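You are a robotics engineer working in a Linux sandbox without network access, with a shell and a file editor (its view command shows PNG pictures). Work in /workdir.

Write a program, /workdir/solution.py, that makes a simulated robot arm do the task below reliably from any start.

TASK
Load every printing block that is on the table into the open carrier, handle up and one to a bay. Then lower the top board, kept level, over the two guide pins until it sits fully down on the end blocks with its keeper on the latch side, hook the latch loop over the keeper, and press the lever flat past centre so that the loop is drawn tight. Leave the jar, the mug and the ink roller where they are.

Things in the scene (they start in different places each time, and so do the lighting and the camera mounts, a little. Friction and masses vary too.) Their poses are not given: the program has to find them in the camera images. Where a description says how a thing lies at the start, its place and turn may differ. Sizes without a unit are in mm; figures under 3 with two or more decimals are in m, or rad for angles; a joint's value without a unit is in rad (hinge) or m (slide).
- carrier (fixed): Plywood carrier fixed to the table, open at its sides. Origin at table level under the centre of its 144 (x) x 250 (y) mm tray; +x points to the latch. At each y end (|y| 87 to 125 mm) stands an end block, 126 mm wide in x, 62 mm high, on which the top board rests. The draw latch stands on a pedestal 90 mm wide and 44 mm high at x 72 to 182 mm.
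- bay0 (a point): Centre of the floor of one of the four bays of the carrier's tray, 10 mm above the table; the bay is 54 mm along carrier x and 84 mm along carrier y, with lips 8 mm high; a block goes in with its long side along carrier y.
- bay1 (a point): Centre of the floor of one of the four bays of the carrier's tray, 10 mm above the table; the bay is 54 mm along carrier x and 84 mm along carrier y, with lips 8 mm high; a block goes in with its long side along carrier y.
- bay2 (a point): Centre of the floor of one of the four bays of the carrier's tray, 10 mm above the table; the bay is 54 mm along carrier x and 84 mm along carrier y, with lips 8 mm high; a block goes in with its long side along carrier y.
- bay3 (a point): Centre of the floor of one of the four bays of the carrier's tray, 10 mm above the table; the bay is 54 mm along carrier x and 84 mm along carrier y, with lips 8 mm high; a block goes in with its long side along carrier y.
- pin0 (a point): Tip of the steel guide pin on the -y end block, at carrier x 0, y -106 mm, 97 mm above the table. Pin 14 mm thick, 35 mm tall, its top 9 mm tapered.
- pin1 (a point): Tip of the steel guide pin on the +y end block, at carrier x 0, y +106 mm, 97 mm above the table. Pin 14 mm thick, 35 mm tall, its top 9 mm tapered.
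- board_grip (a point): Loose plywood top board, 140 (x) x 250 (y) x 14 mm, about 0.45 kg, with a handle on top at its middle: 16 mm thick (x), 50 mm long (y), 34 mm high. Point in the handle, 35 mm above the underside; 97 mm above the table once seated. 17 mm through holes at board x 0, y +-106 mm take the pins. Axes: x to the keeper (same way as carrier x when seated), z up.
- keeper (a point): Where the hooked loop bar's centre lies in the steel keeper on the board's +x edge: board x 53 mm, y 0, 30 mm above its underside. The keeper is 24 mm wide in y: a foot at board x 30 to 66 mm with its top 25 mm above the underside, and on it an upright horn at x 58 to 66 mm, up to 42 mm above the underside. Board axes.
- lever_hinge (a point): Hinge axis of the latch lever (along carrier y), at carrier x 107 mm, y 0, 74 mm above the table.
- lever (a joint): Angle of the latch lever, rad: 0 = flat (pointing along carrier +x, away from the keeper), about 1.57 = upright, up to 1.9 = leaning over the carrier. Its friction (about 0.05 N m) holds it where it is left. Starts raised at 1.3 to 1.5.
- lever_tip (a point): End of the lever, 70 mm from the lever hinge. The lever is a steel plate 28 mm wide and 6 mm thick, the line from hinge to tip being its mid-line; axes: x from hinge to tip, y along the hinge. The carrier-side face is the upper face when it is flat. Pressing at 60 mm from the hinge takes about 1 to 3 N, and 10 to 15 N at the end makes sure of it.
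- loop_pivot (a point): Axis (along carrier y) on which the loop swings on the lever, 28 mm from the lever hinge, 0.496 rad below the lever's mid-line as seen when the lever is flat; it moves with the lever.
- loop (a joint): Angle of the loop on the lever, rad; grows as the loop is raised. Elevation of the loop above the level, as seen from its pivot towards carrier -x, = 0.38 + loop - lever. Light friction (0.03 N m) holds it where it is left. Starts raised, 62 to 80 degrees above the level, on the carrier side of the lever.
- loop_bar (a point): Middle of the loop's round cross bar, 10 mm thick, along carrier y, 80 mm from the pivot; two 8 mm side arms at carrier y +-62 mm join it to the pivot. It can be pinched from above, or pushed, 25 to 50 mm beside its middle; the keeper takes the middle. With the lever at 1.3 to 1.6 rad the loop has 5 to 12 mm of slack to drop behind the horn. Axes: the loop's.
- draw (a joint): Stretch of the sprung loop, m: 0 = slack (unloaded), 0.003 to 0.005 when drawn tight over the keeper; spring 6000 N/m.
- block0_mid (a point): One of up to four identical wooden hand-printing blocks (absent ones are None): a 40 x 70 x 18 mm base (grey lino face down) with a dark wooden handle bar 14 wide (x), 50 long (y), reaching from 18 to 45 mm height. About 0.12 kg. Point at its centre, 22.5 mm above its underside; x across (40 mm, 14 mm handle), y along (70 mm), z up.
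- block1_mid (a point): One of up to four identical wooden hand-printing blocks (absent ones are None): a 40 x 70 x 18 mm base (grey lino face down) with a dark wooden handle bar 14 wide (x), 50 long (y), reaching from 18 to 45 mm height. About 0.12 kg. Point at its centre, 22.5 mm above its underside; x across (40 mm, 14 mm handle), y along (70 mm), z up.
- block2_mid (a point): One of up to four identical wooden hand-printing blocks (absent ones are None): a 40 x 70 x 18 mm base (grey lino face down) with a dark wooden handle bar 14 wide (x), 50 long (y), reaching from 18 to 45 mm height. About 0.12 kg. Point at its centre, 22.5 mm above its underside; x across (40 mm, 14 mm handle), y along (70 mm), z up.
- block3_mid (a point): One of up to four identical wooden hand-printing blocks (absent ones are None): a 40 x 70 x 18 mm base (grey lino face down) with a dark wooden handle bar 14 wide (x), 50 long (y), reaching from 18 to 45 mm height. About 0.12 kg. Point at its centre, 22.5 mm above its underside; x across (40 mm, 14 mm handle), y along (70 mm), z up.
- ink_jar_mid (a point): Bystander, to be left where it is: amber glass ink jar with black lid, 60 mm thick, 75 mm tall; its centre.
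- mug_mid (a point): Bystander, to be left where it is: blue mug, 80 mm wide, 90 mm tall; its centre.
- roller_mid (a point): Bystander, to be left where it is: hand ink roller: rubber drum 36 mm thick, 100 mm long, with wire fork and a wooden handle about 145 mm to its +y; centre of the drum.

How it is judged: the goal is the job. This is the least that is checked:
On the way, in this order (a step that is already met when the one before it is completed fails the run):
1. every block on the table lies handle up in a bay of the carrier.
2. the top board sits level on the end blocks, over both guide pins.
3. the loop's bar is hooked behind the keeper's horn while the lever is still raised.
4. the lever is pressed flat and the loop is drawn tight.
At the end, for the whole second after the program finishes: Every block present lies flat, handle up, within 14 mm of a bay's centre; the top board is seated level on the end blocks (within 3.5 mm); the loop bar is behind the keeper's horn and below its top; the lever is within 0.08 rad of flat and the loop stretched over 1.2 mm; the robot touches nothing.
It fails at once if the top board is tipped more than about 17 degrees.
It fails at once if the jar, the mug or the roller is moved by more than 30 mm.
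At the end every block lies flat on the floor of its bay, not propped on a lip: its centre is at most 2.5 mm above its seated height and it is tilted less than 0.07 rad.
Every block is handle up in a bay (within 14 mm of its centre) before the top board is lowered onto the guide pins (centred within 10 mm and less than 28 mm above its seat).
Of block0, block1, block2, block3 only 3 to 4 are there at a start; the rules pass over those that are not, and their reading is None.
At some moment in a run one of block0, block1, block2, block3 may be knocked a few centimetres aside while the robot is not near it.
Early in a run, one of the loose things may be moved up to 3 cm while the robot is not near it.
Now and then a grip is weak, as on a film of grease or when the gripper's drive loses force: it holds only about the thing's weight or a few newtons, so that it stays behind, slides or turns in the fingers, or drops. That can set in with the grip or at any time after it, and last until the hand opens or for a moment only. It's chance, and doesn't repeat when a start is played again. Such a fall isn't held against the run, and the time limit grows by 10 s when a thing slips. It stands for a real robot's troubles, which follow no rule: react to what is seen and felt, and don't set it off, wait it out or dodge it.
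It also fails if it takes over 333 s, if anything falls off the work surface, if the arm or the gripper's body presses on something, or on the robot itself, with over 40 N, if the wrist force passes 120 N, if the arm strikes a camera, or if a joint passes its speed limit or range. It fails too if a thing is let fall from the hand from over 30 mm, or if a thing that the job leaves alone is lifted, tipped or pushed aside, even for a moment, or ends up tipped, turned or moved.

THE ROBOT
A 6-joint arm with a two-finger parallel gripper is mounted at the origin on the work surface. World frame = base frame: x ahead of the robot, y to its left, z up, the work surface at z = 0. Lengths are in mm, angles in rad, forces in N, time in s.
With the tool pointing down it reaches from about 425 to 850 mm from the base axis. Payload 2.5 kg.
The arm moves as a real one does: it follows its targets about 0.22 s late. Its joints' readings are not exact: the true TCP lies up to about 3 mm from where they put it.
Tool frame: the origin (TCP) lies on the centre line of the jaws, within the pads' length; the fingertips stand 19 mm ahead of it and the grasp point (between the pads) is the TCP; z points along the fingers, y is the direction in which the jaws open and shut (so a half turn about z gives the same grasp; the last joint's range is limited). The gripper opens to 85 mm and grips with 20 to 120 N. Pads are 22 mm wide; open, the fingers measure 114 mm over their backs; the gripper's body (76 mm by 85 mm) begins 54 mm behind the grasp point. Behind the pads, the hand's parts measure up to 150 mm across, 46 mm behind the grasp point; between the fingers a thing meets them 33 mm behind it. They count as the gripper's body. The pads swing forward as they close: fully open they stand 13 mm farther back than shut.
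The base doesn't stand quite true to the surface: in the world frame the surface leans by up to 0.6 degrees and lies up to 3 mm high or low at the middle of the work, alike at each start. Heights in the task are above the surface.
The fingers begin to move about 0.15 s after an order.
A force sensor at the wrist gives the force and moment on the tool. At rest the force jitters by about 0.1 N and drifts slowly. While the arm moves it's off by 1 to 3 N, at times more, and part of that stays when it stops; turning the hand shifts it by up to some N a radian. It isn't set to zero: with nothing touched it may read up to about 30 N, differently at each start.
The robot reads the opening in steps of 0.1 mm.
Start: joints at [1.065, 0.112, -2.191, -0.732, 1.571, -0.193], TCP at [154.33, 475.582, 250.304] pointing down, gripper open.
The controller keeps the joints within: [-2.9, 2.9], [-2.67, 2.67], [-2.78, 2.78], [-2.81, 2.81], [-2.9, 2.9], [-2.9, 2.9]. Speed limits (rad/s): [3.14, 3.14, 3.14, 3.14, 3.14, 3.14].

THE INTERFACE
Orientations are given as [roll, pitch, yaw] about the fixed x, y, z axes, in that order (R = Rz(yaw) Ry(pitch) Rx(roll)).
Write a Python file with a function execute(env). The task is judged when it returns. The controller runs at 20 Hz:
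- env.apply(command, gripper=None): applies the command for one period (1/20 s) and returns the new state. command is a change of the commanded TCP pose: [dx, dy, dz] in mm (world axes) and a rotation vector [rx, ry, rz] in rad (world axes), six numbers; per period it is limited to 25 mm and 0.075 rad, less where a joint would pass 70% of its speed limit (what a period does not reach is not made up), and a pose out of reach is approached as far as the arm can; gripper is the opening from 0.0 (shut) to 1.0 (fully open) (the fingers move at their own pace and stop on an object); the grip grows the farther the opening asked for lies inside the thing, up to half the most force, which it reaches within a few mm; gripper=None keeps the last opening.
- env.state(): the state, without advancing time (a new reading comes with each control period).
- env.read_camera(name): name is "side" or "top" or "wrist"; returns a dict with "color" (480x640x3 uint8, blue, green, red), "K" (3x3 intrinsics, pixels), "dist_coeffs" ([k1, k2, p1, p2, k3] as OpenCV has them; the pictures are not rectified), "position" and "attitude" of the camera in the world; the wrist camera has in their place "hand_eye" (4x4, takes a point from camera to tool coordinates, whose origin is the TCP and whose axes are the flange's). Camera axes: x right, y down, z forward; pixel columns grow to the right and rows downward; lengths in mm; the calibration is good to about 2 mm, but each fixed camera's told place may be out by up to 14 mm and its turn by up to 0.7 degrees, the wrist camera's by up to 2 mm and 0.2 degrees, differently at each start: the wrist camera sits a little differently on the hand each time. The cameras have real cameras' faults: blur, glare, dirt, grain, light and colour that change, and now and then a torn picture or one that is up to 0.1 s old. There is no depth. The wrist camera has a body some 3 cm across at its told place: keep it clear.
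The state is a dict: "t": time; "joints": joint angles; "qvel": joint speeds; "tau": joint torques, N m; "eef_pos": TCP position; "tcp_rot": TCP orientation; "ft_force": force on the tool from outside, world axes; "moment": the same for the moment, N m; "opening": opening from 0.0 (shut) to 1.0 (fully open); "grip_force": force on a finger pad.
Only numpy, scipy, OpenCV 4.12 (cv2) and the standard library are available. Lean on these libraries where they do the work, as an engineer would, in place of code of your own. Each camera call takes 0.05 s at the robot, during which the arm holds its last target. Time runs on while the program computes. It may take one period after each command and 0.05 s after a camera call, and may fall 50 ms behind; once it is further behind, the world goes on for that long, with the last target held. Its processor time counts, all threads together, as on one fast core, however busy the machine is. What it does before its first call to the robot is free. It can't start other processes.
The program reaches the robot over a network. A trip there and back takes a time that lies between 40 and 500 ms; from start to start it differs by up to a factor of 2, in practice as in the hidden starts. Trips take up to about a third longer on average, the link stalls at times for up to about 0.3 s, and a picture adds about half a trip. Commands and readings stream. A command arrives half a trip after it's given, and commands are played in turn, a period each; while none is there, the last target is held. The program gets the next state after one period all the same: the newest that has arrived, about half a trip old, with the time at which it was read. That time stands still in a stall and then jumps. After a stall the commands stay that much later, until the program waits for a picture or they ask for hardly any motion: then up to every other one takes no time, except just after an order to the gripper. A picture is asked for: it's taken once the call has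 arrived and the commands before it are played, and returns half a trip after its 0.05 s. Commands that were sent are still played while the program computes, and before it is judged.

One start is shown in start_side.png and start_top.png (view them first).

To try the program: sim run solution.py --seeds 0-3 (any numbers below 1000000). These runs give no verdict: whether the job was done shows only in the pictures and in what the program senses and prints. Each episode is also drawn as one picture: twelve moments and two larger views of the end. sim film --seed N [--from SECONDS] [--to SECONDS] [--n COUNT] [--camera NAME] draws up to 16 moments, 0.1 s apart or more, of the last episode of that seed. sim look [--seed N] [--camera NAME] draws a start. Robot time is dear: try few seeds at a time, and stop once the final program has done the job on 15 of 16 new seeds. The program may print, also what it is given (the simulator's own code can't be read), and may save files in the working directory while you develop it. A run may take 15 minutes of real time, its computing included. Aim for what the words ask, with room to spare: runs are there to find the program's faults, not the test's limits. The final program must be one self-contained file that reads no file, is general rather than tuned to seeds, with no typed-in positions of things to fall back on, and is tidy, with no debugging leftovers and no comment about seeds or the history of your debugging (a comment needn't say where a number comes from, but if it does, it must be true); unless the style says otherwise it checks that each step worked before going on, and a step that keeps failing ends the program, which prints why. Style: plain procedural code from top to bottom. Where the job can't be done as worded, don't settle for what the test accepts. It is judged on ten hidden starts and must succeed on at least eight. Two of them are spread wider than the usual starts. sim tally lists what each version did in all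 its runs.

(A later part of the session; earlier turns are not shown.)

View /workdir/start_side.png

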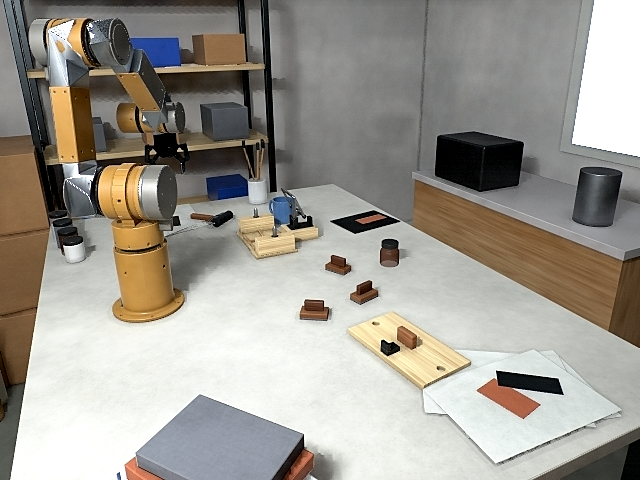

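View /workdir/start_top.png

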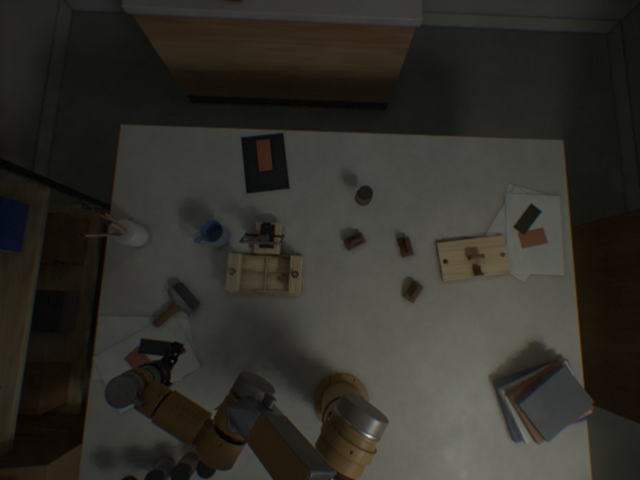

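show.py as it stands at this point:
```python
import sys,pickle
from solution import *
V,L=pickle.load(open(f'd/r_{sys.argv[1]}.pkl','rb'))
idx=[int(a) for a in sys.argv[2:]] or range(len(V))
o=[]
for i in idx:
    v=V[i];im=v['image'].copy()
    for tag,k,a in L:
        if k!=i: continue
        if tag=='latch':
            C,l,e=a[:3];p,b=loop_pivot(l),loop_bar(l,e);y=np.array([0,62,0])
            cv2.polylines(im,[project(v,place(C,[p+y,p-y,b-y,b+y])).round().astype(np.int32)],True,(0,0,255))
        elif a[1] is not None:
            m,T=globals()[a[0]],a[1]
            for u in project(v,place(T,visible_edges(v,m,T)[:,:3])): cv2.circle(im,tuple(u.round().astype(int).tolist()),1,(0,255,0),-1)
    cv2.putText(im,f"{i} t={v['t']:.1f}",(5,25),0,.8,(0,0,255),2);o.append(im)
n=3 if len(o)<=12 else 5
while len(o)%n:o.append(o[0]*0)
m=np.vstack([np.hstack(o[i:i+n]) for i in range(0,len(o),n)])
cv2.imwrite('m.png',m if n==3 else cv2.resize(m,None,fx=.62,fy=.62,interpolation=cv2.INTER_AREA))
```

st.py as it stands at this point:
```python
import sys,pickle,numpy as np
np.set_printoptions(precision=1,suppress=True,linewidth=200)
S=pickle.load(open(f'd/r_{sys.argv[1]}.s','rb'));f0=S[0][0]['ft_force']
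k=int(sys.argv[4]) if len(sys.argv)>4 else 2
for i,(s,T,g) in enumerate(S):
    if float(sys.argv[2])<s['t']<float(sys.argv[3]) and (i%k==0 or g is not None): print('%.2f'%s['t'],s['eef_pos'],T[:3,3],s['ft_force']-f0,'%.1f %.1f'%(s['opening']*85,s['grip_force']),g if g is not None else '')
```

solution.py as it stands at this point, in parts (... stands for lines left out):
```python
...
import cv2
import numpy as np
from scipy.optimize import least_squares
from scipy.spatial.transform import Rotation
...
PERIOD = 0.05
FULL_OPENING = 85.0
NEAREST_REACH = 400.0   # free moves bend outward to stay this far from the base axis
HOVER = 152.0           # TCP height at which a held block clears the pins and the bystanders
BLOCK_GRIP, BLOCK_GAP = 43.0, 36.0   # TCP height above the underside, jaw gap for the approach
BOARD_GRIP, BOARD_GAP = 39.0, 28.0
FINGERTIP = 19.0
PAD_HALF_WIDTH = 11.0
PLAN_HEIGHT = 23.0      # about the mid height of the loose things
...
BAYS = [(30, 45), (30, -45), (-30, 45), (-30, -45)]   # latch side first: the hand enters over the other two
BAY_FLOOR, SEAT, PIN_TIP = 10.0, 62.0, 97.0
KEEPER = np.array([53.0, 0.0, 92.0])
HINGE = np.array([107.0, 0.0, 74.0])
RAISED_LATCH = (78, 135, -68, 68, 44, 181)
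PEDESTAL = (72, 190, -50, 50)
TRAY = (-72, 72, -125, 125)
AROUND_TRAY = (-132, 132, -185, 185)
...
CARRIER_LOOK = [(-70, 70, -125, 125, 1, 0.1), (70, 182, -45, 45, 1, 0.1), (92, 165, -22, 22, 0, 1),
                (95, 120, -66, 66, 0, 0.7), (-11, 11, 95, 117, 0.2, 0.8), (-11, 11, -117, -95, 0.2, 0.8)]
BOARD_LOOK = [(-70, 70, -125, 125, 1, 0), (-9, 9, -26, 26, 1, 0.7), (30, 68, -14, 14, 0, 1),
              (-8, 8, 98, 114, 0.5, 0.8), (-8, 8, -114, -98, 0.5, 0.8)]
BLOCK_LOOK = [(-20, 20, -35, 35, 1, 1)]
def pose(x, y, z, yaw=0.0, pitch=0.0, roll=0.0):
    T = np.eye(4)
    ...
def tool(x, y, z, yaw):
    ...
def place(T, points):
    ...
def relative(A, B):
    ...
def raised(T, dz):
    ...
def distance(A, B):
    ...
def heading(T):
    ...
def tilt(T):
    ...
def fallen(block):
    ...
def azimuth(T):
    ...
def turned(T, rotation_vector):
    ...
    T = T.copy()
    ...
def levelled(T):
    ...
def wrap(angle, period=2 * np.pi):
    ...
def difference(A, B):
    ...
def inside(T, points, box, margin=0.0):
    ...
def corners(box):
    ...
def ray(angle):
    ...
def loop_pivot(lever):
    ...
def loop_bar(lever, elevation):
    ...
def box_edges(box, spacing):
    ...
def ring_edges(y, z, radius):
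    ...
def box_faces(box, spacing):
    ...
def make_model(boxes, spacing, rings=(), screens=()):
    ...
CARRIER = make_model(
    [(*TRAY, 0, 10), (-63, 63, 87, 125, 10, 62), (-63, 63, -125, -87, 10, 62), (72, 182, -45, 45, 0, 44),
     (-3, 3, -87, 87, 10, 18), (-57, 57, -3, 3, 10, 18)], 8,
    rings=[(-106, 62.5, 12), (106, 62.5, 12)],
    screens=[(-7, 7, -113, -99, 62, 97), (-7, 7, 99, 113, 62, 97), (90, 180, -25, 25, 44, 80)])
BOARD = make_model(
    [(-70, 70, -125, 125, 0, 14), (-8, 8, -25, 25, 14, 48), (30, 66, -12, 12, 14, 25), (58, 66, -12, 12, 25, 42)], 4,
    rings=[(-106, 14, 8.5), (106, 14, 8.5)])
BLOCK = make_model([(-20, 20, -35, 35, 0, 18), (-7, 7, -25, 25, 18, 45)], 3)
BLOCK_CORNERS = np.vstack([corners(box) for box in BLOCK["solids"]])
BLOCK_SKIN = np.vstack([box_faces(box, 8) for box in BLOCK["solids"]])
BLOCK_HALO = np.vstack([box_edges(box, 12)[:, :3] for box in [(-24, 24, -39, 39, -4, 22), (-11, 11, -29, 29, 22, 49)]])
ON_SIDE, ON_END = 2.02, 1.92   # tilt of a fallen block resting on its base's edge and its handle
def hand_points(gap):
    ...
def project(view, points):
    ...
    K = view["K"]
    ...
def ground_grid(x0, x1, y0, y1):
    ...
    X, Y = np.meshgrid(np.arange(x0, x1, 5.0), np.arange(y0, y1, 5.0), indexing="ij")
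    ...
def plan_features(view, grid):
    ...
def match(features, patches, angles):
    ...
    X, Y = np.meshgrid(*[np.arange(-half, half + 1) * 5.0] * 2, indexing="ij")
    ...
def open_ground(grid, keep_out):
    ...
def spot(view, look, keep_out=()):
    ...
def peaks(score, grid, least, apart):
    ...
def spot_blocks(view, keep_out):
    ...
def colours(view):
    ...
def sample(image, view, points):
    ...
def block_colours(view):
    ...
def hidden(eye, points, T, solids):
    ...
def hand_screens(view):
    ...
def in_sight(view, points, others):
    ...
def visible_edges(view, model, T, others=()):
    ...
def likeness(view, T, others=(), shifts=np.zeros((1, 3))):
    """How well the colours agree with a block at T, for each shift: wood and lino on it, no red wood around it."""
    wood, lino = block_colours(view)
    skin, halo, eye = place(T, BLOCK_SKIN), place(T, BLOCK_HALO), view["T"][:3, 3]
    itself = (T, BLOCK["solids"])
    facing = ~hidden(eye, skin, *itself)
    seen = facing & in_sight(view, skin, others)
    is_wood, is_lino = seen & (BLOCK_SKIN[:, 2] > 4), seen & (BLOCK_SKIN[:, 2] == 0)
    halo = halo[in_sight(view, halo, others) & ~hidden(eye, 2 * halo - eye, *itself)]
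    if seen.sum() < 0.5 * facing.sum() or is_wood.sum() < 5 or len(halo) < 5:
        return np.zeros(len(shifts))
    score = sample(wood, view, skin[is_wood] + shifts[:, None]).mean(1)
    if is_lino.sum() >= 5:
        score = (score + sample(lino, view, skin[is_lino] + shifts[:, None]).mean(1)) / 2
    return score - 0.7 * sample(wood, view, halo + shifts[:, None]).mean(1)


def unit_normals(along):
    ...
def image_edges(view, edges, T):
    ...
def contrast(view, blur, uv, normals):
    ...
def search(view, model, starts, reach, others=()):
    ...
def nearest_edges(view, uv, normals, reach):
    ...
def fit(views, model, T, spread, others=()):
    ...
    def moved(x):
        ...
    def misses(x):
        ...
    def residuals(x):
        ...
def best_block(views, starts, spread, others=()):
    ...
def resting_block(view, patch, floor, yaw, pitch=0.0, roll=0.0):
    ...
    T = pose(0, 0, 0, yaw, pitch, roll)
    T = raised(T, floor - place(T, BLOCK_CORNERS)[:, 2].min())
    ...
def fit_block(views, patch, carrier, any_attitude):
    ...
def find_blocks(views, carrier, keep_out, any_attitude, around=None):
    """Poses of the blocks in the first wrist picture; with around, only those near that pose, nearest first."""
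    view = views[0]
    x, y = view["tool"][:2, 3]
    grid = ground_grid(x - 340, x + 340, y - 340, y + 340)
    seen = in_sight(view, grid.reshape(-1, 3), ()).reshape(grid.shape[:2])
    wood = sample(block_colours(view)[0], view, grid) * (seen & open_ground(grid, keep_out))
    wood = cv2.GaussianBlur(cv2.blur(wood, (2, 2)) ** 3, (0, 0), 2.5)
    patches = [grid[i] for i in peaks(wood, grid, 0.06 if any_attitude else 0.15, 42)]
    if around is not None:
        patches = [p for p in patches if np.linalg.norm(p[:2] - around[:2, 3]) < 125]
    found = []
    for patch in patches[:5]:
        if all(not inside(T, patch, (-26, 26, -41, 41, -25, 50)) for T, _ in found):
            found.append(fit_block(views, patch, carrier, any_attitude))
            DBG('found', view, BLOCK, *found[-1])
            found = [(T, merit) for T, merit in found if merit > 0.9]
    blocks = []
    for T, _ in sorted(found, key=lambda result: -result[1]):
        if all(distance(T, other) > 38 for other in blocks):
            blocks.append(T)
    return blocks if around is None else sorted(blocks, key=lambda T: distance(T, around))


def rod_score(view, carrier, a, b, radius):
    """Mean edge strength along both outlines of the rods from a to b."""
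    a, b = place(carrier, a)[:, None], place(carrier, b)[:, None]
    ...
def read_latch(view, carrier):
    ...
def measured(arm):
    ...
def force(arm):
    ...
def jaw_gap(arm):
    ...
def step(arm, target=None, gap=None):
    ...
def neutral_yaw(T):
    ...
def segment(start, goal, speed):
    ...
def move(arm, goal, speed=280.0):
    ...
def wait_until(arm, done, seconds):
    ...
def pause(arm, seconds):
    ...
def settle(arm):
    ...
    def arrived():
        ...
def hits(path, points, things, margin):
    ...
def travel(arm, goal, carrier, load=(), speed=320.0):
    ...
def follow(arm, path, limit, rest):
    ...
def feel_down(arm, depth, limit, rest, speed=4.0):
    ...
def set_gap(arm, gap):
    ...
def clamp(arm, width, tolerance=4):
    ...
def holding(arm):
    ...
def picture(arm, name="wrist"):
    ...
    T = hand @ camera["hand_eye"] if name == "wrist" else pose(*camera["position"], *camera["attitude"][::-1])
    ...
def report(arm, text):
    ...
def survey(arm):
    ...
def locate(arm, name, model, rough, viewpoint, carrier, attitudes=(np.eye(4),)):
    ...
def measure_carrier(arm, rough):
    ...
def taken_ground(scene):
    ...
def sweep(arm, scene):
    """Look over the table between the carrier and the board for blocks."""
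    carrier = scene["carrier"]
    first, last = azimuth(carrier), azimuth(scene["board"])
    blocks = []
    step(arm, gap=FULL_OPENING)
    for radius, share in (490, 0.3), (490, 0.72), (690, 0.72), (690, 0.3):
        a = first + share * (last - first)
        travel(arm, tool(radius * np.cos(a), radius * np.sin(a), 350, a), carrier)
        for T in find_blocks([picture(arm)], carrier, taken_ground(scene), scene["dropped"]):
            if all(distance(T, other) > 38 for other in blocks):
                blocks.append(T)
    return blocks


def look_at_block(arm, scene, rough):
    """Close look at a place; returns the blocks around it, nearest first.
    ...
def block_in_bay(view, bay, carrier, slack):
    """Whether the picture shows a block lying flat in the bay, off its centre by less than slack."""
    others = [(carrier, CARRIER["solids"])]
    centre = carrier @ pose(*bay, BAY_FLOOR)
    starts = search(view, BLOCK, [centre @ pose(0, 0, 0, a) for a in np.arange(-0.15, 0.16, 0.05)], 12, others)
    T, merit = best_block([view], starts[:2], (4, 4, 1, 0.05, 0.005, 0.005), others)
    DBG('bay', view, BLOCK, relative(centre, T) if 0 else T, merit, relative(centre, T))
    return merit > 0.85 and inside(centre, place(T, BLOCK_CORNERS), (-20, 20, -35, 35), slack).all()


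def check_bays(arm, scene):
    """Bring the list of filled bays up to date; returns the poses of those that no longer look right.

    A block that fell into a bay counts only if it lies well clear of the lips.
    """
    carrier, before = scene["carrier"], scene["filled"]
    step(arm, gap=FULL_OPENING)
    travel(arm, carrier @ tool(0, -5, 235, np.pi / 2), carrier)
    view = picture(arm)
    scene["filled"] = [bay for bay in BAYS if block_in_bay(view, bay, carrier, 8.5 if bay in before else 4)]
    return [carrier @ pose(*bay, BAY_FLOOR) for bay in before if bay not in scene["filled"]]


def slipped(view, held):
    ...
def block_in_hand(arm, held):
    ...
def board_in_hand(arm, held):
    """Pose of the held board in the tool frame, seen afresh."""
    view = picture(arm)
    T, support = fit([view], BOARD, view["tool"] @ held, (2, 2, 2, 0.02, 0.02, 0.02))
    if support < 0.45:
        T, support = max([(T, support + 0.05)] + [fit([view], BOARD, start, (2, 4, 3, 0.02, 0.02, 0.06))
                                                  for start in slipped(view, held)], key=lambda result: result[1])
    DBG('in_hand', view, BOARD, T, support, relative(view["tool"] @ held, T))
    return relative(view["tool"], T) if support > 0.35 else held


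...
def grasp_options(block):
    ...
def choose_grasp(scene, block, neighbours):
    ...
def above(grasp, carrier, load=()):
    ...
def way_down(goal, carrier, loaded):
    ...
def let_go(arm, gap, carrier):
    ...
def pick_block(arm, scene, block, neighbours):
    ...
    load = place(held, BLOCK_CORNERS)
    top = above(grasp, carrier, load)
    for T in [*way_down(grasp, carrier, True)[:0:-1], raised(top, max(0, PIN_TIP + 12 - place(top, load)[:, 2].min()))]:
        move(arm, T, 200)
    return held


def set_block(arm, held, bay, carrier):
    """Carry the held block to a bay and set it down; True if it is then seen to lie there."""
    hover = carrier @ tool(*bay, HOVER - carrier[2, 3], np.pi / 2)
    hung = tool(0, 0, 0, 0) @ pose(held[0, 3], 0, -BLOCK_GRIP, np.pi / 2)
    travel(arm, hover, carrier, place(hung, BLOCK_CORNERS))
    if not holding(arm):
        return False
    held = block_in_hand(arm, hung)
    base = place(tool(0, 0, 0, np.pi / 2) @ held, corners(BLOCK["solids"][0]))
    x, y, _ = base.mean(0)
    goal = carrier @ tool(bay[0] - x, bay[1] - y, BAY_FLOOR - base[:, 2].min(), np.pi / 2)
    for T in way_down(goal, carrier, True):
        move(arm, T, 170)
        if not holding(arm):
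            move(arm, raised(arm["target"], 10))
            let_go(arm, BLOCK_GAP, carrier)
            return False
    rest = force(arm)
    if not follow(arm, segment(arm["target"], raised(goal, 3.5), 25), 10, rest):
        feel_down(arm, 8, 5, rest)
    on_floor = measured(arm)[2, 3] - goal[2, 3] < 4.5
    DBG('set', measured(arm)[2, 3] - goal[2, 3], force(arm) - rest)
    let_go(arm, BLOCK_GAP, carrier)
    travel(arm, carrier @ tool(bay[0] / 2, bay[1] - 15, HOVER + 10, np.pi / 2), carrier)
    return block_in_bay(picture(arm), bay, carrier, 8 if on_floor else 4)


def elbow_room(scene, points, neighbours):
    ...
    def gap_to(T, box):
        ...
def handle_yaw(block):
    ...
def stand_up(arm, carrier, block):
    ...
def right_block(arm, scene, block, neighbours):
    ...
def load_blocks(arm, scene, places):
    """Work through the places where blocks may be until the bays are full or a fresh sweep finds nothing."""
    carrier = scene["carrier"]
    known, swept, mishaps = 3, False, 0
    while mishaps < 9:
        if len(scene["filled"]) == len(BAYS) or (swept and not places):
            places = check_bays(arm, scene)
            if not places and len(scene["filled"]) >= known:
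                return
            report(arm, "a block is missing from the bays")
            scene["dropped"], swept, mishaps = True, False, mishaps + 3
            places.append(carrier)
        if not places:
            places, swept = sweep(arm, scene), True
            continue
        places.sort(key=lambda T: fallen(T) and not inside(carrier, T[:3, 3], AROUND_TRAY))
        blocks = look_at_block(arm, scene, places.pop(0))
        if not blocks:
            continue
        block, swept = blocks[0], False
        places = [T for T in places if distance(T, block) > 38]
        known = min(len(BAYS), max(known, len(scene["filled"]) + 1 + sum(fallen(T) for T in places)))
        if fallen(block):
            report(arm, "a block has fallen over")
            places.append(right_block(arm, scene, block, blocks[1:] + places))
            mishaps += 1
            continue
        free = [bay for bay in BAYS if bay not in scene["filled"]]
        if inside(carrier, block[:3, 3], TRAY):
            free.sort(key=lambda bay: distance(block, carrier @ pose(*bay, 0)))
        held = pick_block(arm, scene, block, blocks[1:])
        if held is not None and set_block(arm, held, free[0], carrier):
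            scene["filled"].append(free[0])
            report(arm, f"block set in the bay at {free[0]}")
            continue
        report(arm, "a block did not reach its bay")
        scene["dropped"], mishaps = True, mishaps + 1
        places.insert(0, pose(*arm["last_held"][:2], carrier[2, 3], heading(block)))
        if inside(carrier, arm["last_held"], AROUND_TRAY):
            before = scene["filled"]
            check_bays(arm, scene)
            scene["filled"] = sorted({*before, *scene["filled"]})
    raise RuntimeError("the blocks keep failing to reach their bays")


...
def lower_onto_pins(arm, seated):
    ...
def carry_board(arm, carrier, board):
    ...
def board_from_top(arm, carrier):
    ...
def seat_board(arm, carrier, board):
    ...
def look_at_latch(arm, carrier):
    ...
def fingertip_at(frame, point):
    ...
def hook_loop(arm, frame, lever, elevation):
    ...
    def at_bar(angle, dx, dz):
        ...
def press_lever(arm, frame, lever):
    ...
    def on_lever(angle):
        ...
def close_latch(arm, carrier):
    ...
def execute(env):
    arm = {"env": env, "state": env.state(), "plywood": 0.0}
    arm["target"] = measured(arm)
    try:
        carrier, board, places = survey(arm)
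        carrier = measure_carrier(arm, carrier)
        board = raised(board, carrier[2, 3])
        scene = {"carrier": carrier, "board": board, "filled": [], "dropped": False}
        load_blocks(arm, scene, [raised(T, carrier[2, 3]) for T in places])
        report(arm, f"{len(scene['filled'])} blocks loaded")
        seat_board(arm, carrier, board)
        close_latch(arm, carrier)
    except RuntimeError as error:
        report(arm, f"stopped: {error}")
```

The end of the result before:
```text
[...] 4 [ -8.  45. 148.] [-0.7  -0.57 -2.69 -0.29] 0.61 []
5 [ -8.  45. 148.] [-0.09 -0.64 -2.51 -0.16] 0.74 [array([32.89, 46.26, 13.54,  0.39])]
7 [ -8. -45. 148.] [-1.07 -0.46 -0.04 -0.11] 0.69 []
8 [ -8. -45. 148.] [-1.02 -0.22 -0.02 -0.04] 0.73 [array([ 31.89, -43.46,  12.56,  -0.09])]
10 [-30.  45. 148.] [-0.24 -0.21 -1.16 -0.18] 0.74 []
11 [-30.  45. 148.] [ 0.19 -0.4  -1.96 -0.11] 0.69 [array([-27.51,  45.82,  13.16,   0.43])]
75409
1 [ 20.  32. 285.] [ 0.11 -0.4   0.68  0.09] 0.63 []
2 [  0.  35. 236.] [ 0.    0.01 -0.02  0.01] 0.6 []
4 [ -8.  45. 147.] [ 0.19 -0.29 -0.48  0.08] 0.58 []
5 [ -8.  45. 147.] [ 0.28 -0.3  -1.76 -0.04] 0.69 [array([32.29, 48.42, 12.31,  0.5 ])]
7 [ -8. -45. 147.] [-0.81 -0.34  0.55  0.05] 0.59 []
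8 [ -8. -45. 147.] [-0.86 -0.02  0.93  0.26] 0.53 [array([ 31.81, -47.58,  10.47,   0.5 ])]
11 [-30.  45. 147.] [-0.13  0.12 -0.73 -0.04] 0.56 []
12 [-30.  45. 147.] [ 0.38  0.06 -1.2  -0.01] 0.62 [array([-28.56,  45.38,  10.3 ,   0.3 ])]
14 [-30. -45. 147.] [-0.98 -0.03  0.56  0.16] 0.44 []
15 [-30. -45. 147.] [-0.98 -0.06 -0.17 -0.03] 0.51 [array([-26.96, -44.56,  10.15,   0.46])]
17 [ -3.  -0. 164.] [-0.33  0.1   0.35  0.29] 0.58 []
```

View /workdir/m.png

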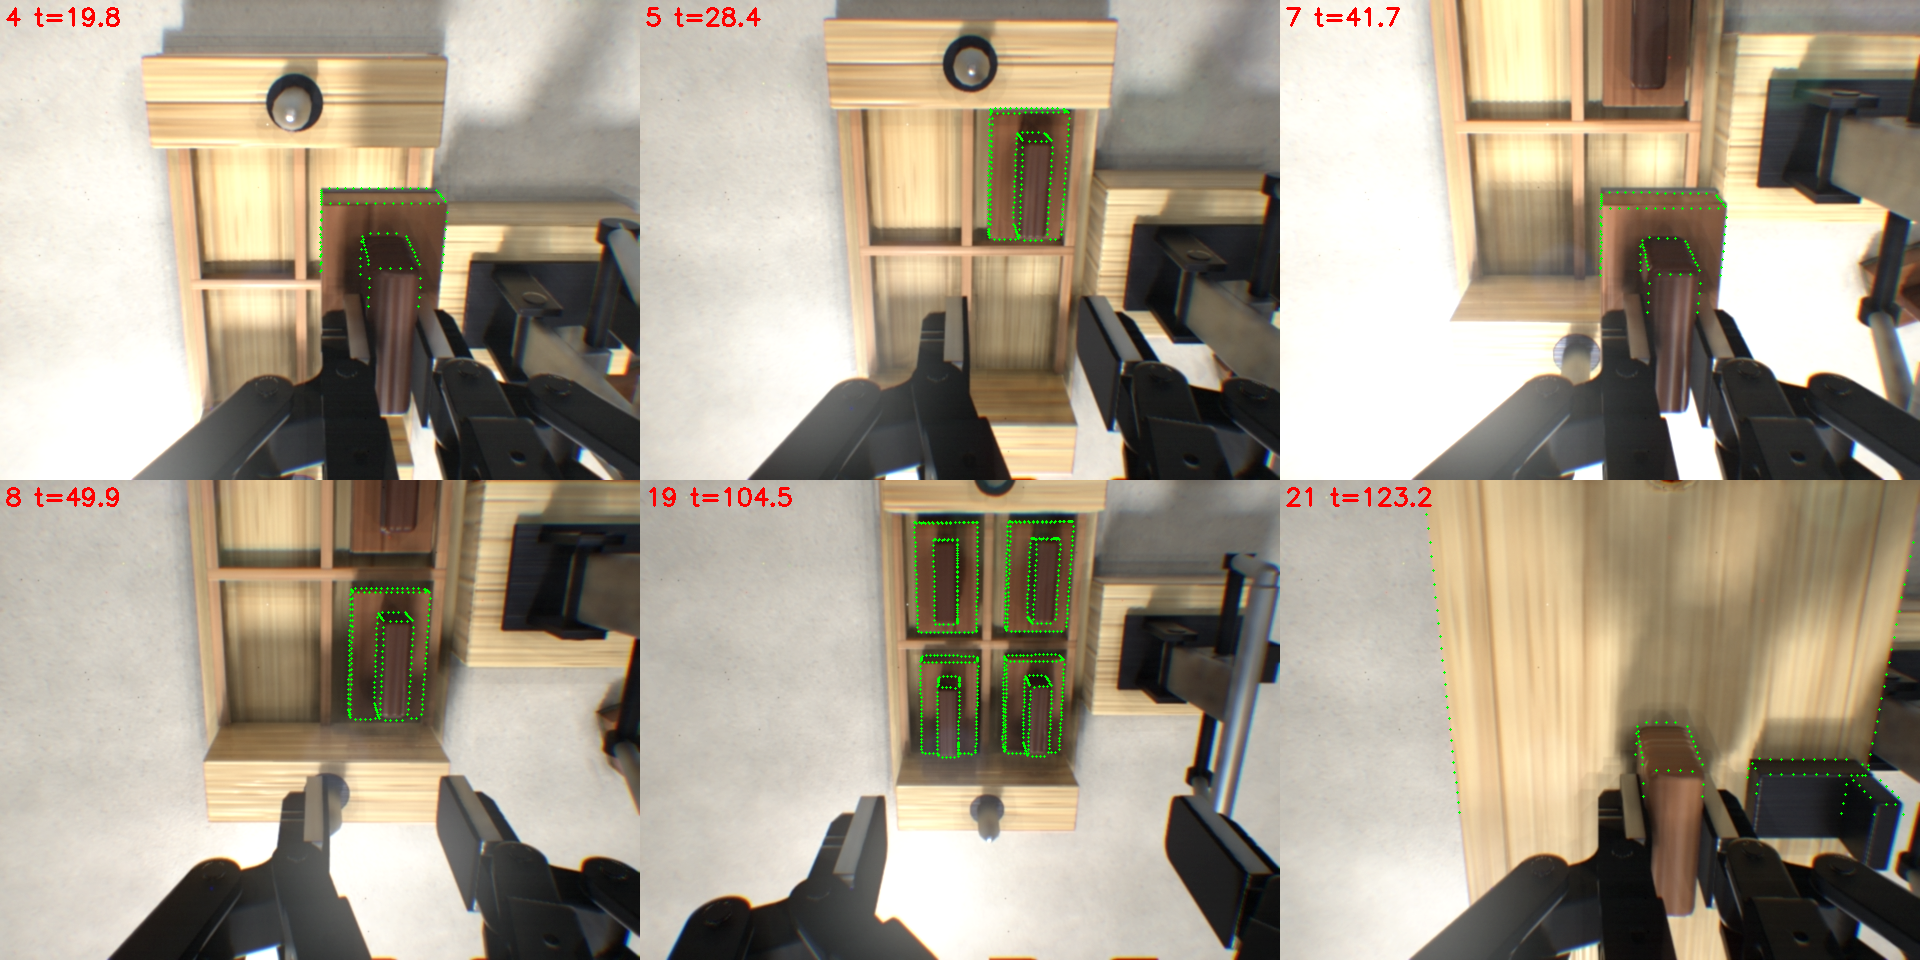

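```bash
cd /workdir; python3 - <<'E'
s=open('solution.py').read()
def rep(a,b):
    global s
    assert a in s,a
    s=s.replace(a,b)
rep("seen.sum() < 0.5 * facing.sum()","seen.sum() < 0.3 * facing.sum()")
rep('''    """Whether the picture shows a block lying flat in the bay, off its centre by less than slack."""''','''    """Offset from the bay's centre of a block seen lying in it, or None if none lies within slack of it."""''')
rep('''    DBG('bay', view, BLOCK, relative(centre, T) if 0 else T, merit, relative(centre, T))
    return merit > 0.85 and inside(centre, place(T, BLOCK_CORNERS), (-20, 20, -35, 35), slack).all()
''','''    DBG('bay', view, BLOCK, T, merit, relative(centre, T))
    if merit > 0.8 and inside(centre, place(T, BLOCK_CORNERS), (-20, 20, -35, 35), slack).all():
        return relative(centre, T)[:2, 3]
    return None
''')
rep('''    scene["filled"] = [bay for bay in BAYS if block_in_bay(view, bay, carrier, 8.5 if bay in before else 4)]''','''    scene["filled"] = [bay for bay in BAYS if block_in_bay(view, bay, carrier, 8.5 if bay in before else 4) is not None]''')
rep('''def set_block(arm, held, bay, carrier):
    """Carry the held block to a bay and set it down; True if it is then seen to lie there."""
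''','''def set_block(arm, scene, held, bay):
    """Carry the held block to a bay and set it down; True if it is then seen to lie there.

    How far across the bay each block lands from its centre corrects the aim for the next.
    """
    carrier = scene["carrier"]
''')
rep("tool(bay[0] - x, bay[1] - y,","tool(bay[0] + scene[\"aim\"] - x, bay[1] - y,")
rep('''    return block_in_bay(picture(arm), bay, carrier, 8 if on_floor else 4)
''','''    offset = block_in_bay(picture(arm), bay, carrier, 8 if on_floor else 4)
    if offset is not None:
        scene["aim"] = np.clip(scene["aim"] - 0.7 * offset[0], -3, 3)
    return offset is not None
''')
rep("set_block(arm, held, free[0], carrier)","set_block(arm, scene, held, free[0])")
rep('"dropped": False}','"dropped": False, "aim": 0.0}')
rep('''                blocks.append(T)
    return blocks


def look_at_block''','''                blocks.append(T)
        if len(blocks) + len(scene["filled"]) >= len(BAYS):
            break
    return blocks


def look_at_block''')
rep("(2, 2, 2, 0.02, 0.02, 0.02))","(2, 2, 2, 0.02, 0.003, 0.02))")
rep("(2, 4, 3, 0.02, 0.02, 0.06))","(2, 4, 3, 0.02, 0.003, 0.06))")
rep('''    return blocks if around is None else''','''    return blocks if around is None else''')
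open('solution.py','w').write(s)
E
cat > drop.py <<'E'

QUIET=('pin','bay')
_step2=step; _D=dict(n=0,k=0,C=None,t=0,plan=None)
_mc=measure_carrier
def measure_carrier(arm, rough):
    _D['C']=_mc(arm, rough); rng=np.random.default_rng(int(_D['C'][0,3])); _D['plan']=PLAN(rng); return _D['C']
_set=set_block
def set_block(arm,scene,held,bay):
    _D['k']+=1; _D['armed']=_D['plan'].get(_D['k']); r=_set(arm,scene,held,bay); _D['armed']=None; return r
_cb=carry_board
def carry_board(arm,c,b):
    _D['armed']=_D['plan'].pop('board',None); _cb(arm,c,b); _D['armed']=None
def step(arm,target=None,gap=None):
    if _D.get('armed') is not None and target is not None and arm['state']['grip_force']>20 and relative(_D['C'],target)[1,3]>_D['armed']:
        print('FORCED DROP',arm['state']['t'],relative(_D['C'],target)[:3,3]); _D['armed']=None; _D['t']=9; gap=19
    if _D['t']:
        _D['t']-=1
        if not _D['t']: gap=0
    _step2(arm,target,gap)
E
(cat solution.py dbg.py drop.py; echo "PLAN=lambda r:{1:r.uniform(-150,-40),'board':r.uniform(-380,-300)}") > dev.py; time sim run dev.py --seeds 3,7
```

```text
seed 3: stopped at 95.15 s: the force at the wrist passed 120 N (95.15 s, 12.83 s of it while the program computed)
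  peaks (forces smoothed over 0.04 s; joint_speed as a share of its limit): {'wrist_N': 121.37, 'joint_speed': 0.31}
  printed:
       6.1 carrier [1] [433.55 202.98   4.6    2.51   0.01  -0.03] 0.7
       8.0 carrier [2] [433.73 203.44   4.77   2.4   -0.04  -0.08] 0.67
       13.3 found [3] [ 651.61 -227.97   -0.51   68.3    -0.07   -0.02] 1.53
       13.3 found [3] [ 551.38 -243.24    2.06   27.66    0.16    0.03] 1.67
       13.3 grasp  [ 551.5  -243.2    45.06  -62.34    0.    180.  ] 36.0 14 0
    FORCED DROP 21.7417 [  6.58 -99.97 147.23]
      23.5 s  a block did not reach its bay
       32.3 found [7] [ 629.49 -164.49    1.55   67.75   -0.11    0.06] 1.4
       32.3 found [7] [ 558.18 -137.01    1.45  172.46   -0.09    0.06] 1.61
       32.3 grasp  [ 558.25 -136.98   44.45   82.46    0.    180.  ] 36.0 14 0
       40.5 in_hand [8] [ 461.08  248.63  109.04 -177.63    0.      0.03] 1.18 [ 0.78  0.92  0.05 -0.03  0.    0.03] 1.14 [ 0.98  3.52 -0.91  0.11  0.16 -6.68]
       44.6 set  -1.59 [-2.41 -0.43  7.4 ]
      48.8 s  block set in the bay at (30, 45)
       54.4 found [10] [ 628.6  -162.24    3.34   68.96    0.09   -0.03] 1.49
       57.6 found [11] [ 628.57 -161.25    0.36   68.25   -0.16    0.01] 1.63
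       57.6 grasp  [ 628.53 -161.36   43.36  -21.75    0.    180.  ] 36.0 14 0
       67.2 in_hand [12] [ 464.99  157.69  109.01 -177.96   -0.09   -0.03] 1.25 [ 0.68  2.    0.01 -0.35 -0.09 -0.03] 1.28 [ 0.67  2.02 -0.27 -0.28 -0.28 -0.3 ]
       68.6 set  43.98 [-7.31 -1.83 59.32]
      73.3 s  a block did not reach its bay
       79.3 found [16] [468.86 129.52  14.53   1.41  -0.24   0.54] 0.92
       86.8 found [18] [468.83 145.48  20.08   2.07  -1.58  -2.5 ] 1.13
       86.8 found [18] [453.24 208.56  68.26  95.07  -3.28   6.68] 1.19
       86.8 found [18] [454.97 159.65  15.18  94.61   0.02  -4.82] 0.95
       86.8 grasp  [ 467.58  147.31   63.02   92.07    0.   -180.  ] 36.0 14 0
seed 7: ran (130.09 s, 15.89 s of it while the program computed)
  peaks (forces smoothed over 0.04 s; joint_speed as a share of its limit): {'wrist_N': 85.65, 'joint_speed': 0.3}
  printed:
       6.4 carrier [1] [500.74 187.35   3.68   3.07  -0.03  -0.07] 0.67
       8.6 carrier [2] [500.73 187.77   3.77   2.99  -0.07  -0.12] 0.61
       12.1 found [3] [646.1  -99.5    0.32  19.08  -0.03   0.  ] 1.33
       12.1 grasp  [646.09 -99.5   43.32 109.08   0.   180.  ] 36.0 14 0
    FORCED DROP 17.65 [  9.   -85.   148.23]
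      19.5 s  a block did not reach its bay
       29.2 found [7] [ 668.19 -205.63    1.33   96.01   -0.05    0.01] 1.05
       29.2 found [7] [ 572.59 -229.16    0.69   11.15   -0.08   -0.05] 1.34
       29.2 grasp  [ 572.52 -229.13   43.69  101.15    0.    180.  ] 36.0 14 0
       38.0 in_hand [8] [ 527.01  230.01  109.15 -176.73    0.01   -0.05] 1.04 [ 1.55  4.14  0.15  0.28  0.01 -0.05] 1.12 [ 1.56  3.42  1.12  0.31  0.13 -1.85]
       42.1 set  -1.18 [-1.18 -1.53  6.02]
      46.6 s  block set in the bay at (30, 45)
       51.0 found [10] [ 666.21 -203.44   -0.93   96.85    0.16    0.02] 1.31
       51.0 grasp  [ 666.21 -203.32   42.07    6.85    0.    180.  ] 36.0 14 0
       60.4 in_hand [11] [ 532.13  142.07  108.89 -177.28    0.02   -0.04] 1.11 [ 1.02  2.26 -0.11 -0.26  0.02 -0.03] 1.14 [ 0.6   3.02 -3.42  0.03 -0.12 -1.2 ]
       61.8 set  38.98 [-2.1  -4.63 25.12]
      66.4 s  a block did not reach its bay
       72.7 found [15] [529.44 148.63  56.75   2.04  -5.76   2.55] 1.21
       72.7 found [15] [529.43 148.66  56.73   2.01  -5.77   2.77] 1.22
       72.7 found [15] [527.48 180.06  58.11   3.45  -4.49  -1.58] 0.84
       72.7 found [15] [538.85 149.32  63.24   0.76   0.61   1.46] 0.88
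       72.7 grasp  [525.19 146.43  99.46  92.01   0.   180.  ] 36.0 14 0
       82.0 in_hand [16] [ 532.94  144.15  108.92 -176.86    0.01   -0.01] 1.14 [ 0.09  2.29 -0.07  0.15  0.02 -0.01] 1.19 [ 0.11  2.49 -1.23  0.09  0.12 -0.5 ]
       83.4 set  40.02 [-11.09  -4.41  44.23]
      87.9 s  a block did not reach its bay
       94.2 found [20] [473.48 141.27  34.16   9.57  72.22 174.12] 1.37
       102.5 found [22] [474.78 141.22  33.64   7.44  69.04 172.26] 1.23
       102.5 found [22] [ 557.07  165.24   34.23  -15.29   66.12 -174.63] 1.38
     102.5 s  a block has fallen over
       102.5 grasp  [456.78 136.15  30.89 105.73   0.   180.  ] 70 42 1
     128.6 s  stopped: the arm cannot reach [ 368. -308.  152.]
    saved d/r_42797
seed 3 drawn, picture: /workdir/pics/film_14_3.png
seed 7 drawn, picture: /workdir/pics/film_14_7.png
2 run

real	2m12.840s
user	0m0.026s
sys	0m0.004s
```

```bash
cd /workdir; python3 show.py 42797 4 5 6 11 12 13 14 15 19 20 21 22; python3 st.py 42797 102 129 12; sim film --seed 3 --from 22 --to 95 --n 16 --camera wrist
```

View /workdir/m.png

```text
104.26 [499.2 127.6 225. ] [499.2 127.6 225. ] [-0.2 -0.3  0.2] 85.0 0.0 70
104.87 [488.3 130.4 204. ] [456.8 136.1 152. ] [-0.   0.5 -0.4] 70.0 0.0 
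105.44 [457.9 136.1 153.1] [456.8 136.1 152. ] [ 0.1 -0.2 -0.3] 70.0 0.0 
106.06 [456.8 136.1 152. ] [456.8 136.1 135.4] [ 0.3 -0.2 -0.2] 70.0 0.0 
106.65 [458.6 136.3 102.4] [456.8 136.1  60.9] [ 0.4 -0.1  0.6] 70.0 0.0 
107.26 [457.1 136.2  61.6] [456.8 136.1  60.9] [ 0.1 -0.3 -0. ] 70.0 0.0 
107.83 [456.8 136.2  61. ] [456.8 136.1  60.7] [-0.1 -0.1 -0.1] 70.0 0.0 
108.47 [456.7 136.2  60.4] [456.8 136.1  59.1] [-0.3 -0.2 -0.2] 70.0 0.0 
109.02 [456.8 136.2  58.6] [456.8 136.1  56.1] [ 0.1 -0.4 -0.3] 70.0 0.0 
109.67 [456.8 136.2  55.1] [456.8 136.1  52. ] [ 0.1 -0.3 -0.3] 70.0 0.0 
110.26 [456.8 136.2  51. ] [456.8 136.1  47.5] [-0.4 -0.5 -0.1] 70.0 0.0 
110.82 [456.8 136.2  46.7] [456.8 136.1  42.8] [ 0.2 -0.   0.2] 70.0 0.0 
111.46 [456.8 136.1  41.8] [456.8 136.1  38.3] [ 0.1 -0.5  0.3] 70.0 0.0 
112.06 [456.8 136.1  37.5] [456.8 136.1  34.6] [-0.2  0.   0.1] 70.0 0.0 
112.66 [456.8 136.1  33.9] [456.8 136.1  32. ] [-0.1  0.1  0. ] 70.0 0.0 
113.25 [456.8 136.1  31.8] [456.8 136.1  30.9] [-0.3 -0.1  0.2] 70.0 0.1 
113.36 [456.8 136.1  31.5] [456.8 136.1  30.9] [-0.4 -0.  -0. ] 70.0 0.1 0.0
113.86 [457.2 136.1  31.5] [456.8 136.1  30.9] [ 1.2 -0.3  3.9] 45.6 62.1 
114.43 [457.6 136.2  31.7] [456.8 136.1  73.5] [-2.3 -0.5  6.4] 45.0 59.8 
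115.04 [457.4 136.1  96.6] [456.8 136.1 152. ] [ 0.  -0.1 -1.3] 44.9 61.0 
115.66 [455.7 135.9 150.4] [455.3 128.6 152. ] [-0.6 -0.2 -1.9] 44.9 61.0 
116.22 [454.6 126.  151.8] [451.1 107.5 152. ] [ 0.5  0.1 -1.3] 44.9 61.0 
116.85 [449.9 101.6 152. ] [444.7  75.3 152. ] [ 0.1  0.1 -2.3] 44.9 61.0 
117.45 [443.3  67.6 152.1] [436.6  34.6 152. ] [ 0.4  0.2 -0.9] 44.9 61.0 
118.04 [435.1  26.2 152.3] [427.2 -12.2 152. ] [-0.  -0.9 -1.2] 44.9 61.0 
118.66 [425.5 -22.8 152.4] [417.2 -62.5 152. ] [ 0.5  1.  -2.2] 44.9 61.0 
119.26 [415.4 -73.6 152.4] [ 406.9 -114.1  152. ] [-0.9 -0.2 -2. ] 44.9 61.0 
119.87 [ 405.1 -125.8  153.7] [ 396.9 -164.3  152. ] [ 0.2 -1.  -1.1] 44.9 61.0 
120.43 [ 395.6 -172.6  153.5] [ 387.7 -210.6  152. ] [ 0.1  0.4 -1.5] 44.9 61.0 
121.05 [ 386.2 -219.2  153.4] [ 379.7 -250.7  152. ] [-0.6 -1.3 -1.6] 44.9 61.0 
121.62 [ 378.7 -256.2  153.3] [ 373.5 -282.   152. ] [-0.3  0.1 -1.3] 44.9 61.0 
122.25 [ 372.5 -286.8  153.2] [ 369.5 -302.1  152. ] [-0.4  0.4 -1.6] 44.9 61.0 
122.87 [ 368.9 -304.5  152.4] [ 368.2 -308.5  152. ] [-0.4 -0.4 -1.2] 44.9 61.0 
123.46 [ 367.7 -308.8  152. ] [ 368.2 -308.5  152. ] [-0.1  0.  -1.6] 44.9 61.0 
124.06 [ 367.7 -308.9  152. ] [ 368.2 -308.5  152. ] [-0.2  0.1 -1.7] 44.9 61.0 
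124.66 [ 367.7 -308.9  152. ] [ 368.2 -308.5  152. ] [-0.2 -0.1 -1.5] 44.9 61.0 
125.27 [ 366.8 -310.   152. ] [ 368.2 -308.5  152. ] [-0.4  0.  -1.9] 44.9 61.0 
125.83 [ 366.3 -309.8  151.6] [ 368.2 -308.5  152. ] [-0.2  0.1 -1.5] 44.9 61.0 
126.47 [ 366.4 -309.9  152. ] [ 368.2 -308.5  152. ] [-0.3 -0.  -1.4] 44.9 61.0 
127.07 [ 366.4 -309.9  152. ] [ 368.2 -308.5  152. ] [-0.4  0.1 -1.6] 44.9 61.0 
127.66 [ 366.4 -309.9  152. ] [ 368.2 -308.5  152. ] [-0.4 -0.1 -1.4] 44.9 61.0 
128.25 [ 366.4 -309.9  152. ] [ 368.2 -308.5  152. ] [-0.3 -0.1 -1.4] 44.9 61.0 
picture: /workdir/pics/part_2_3.png
```

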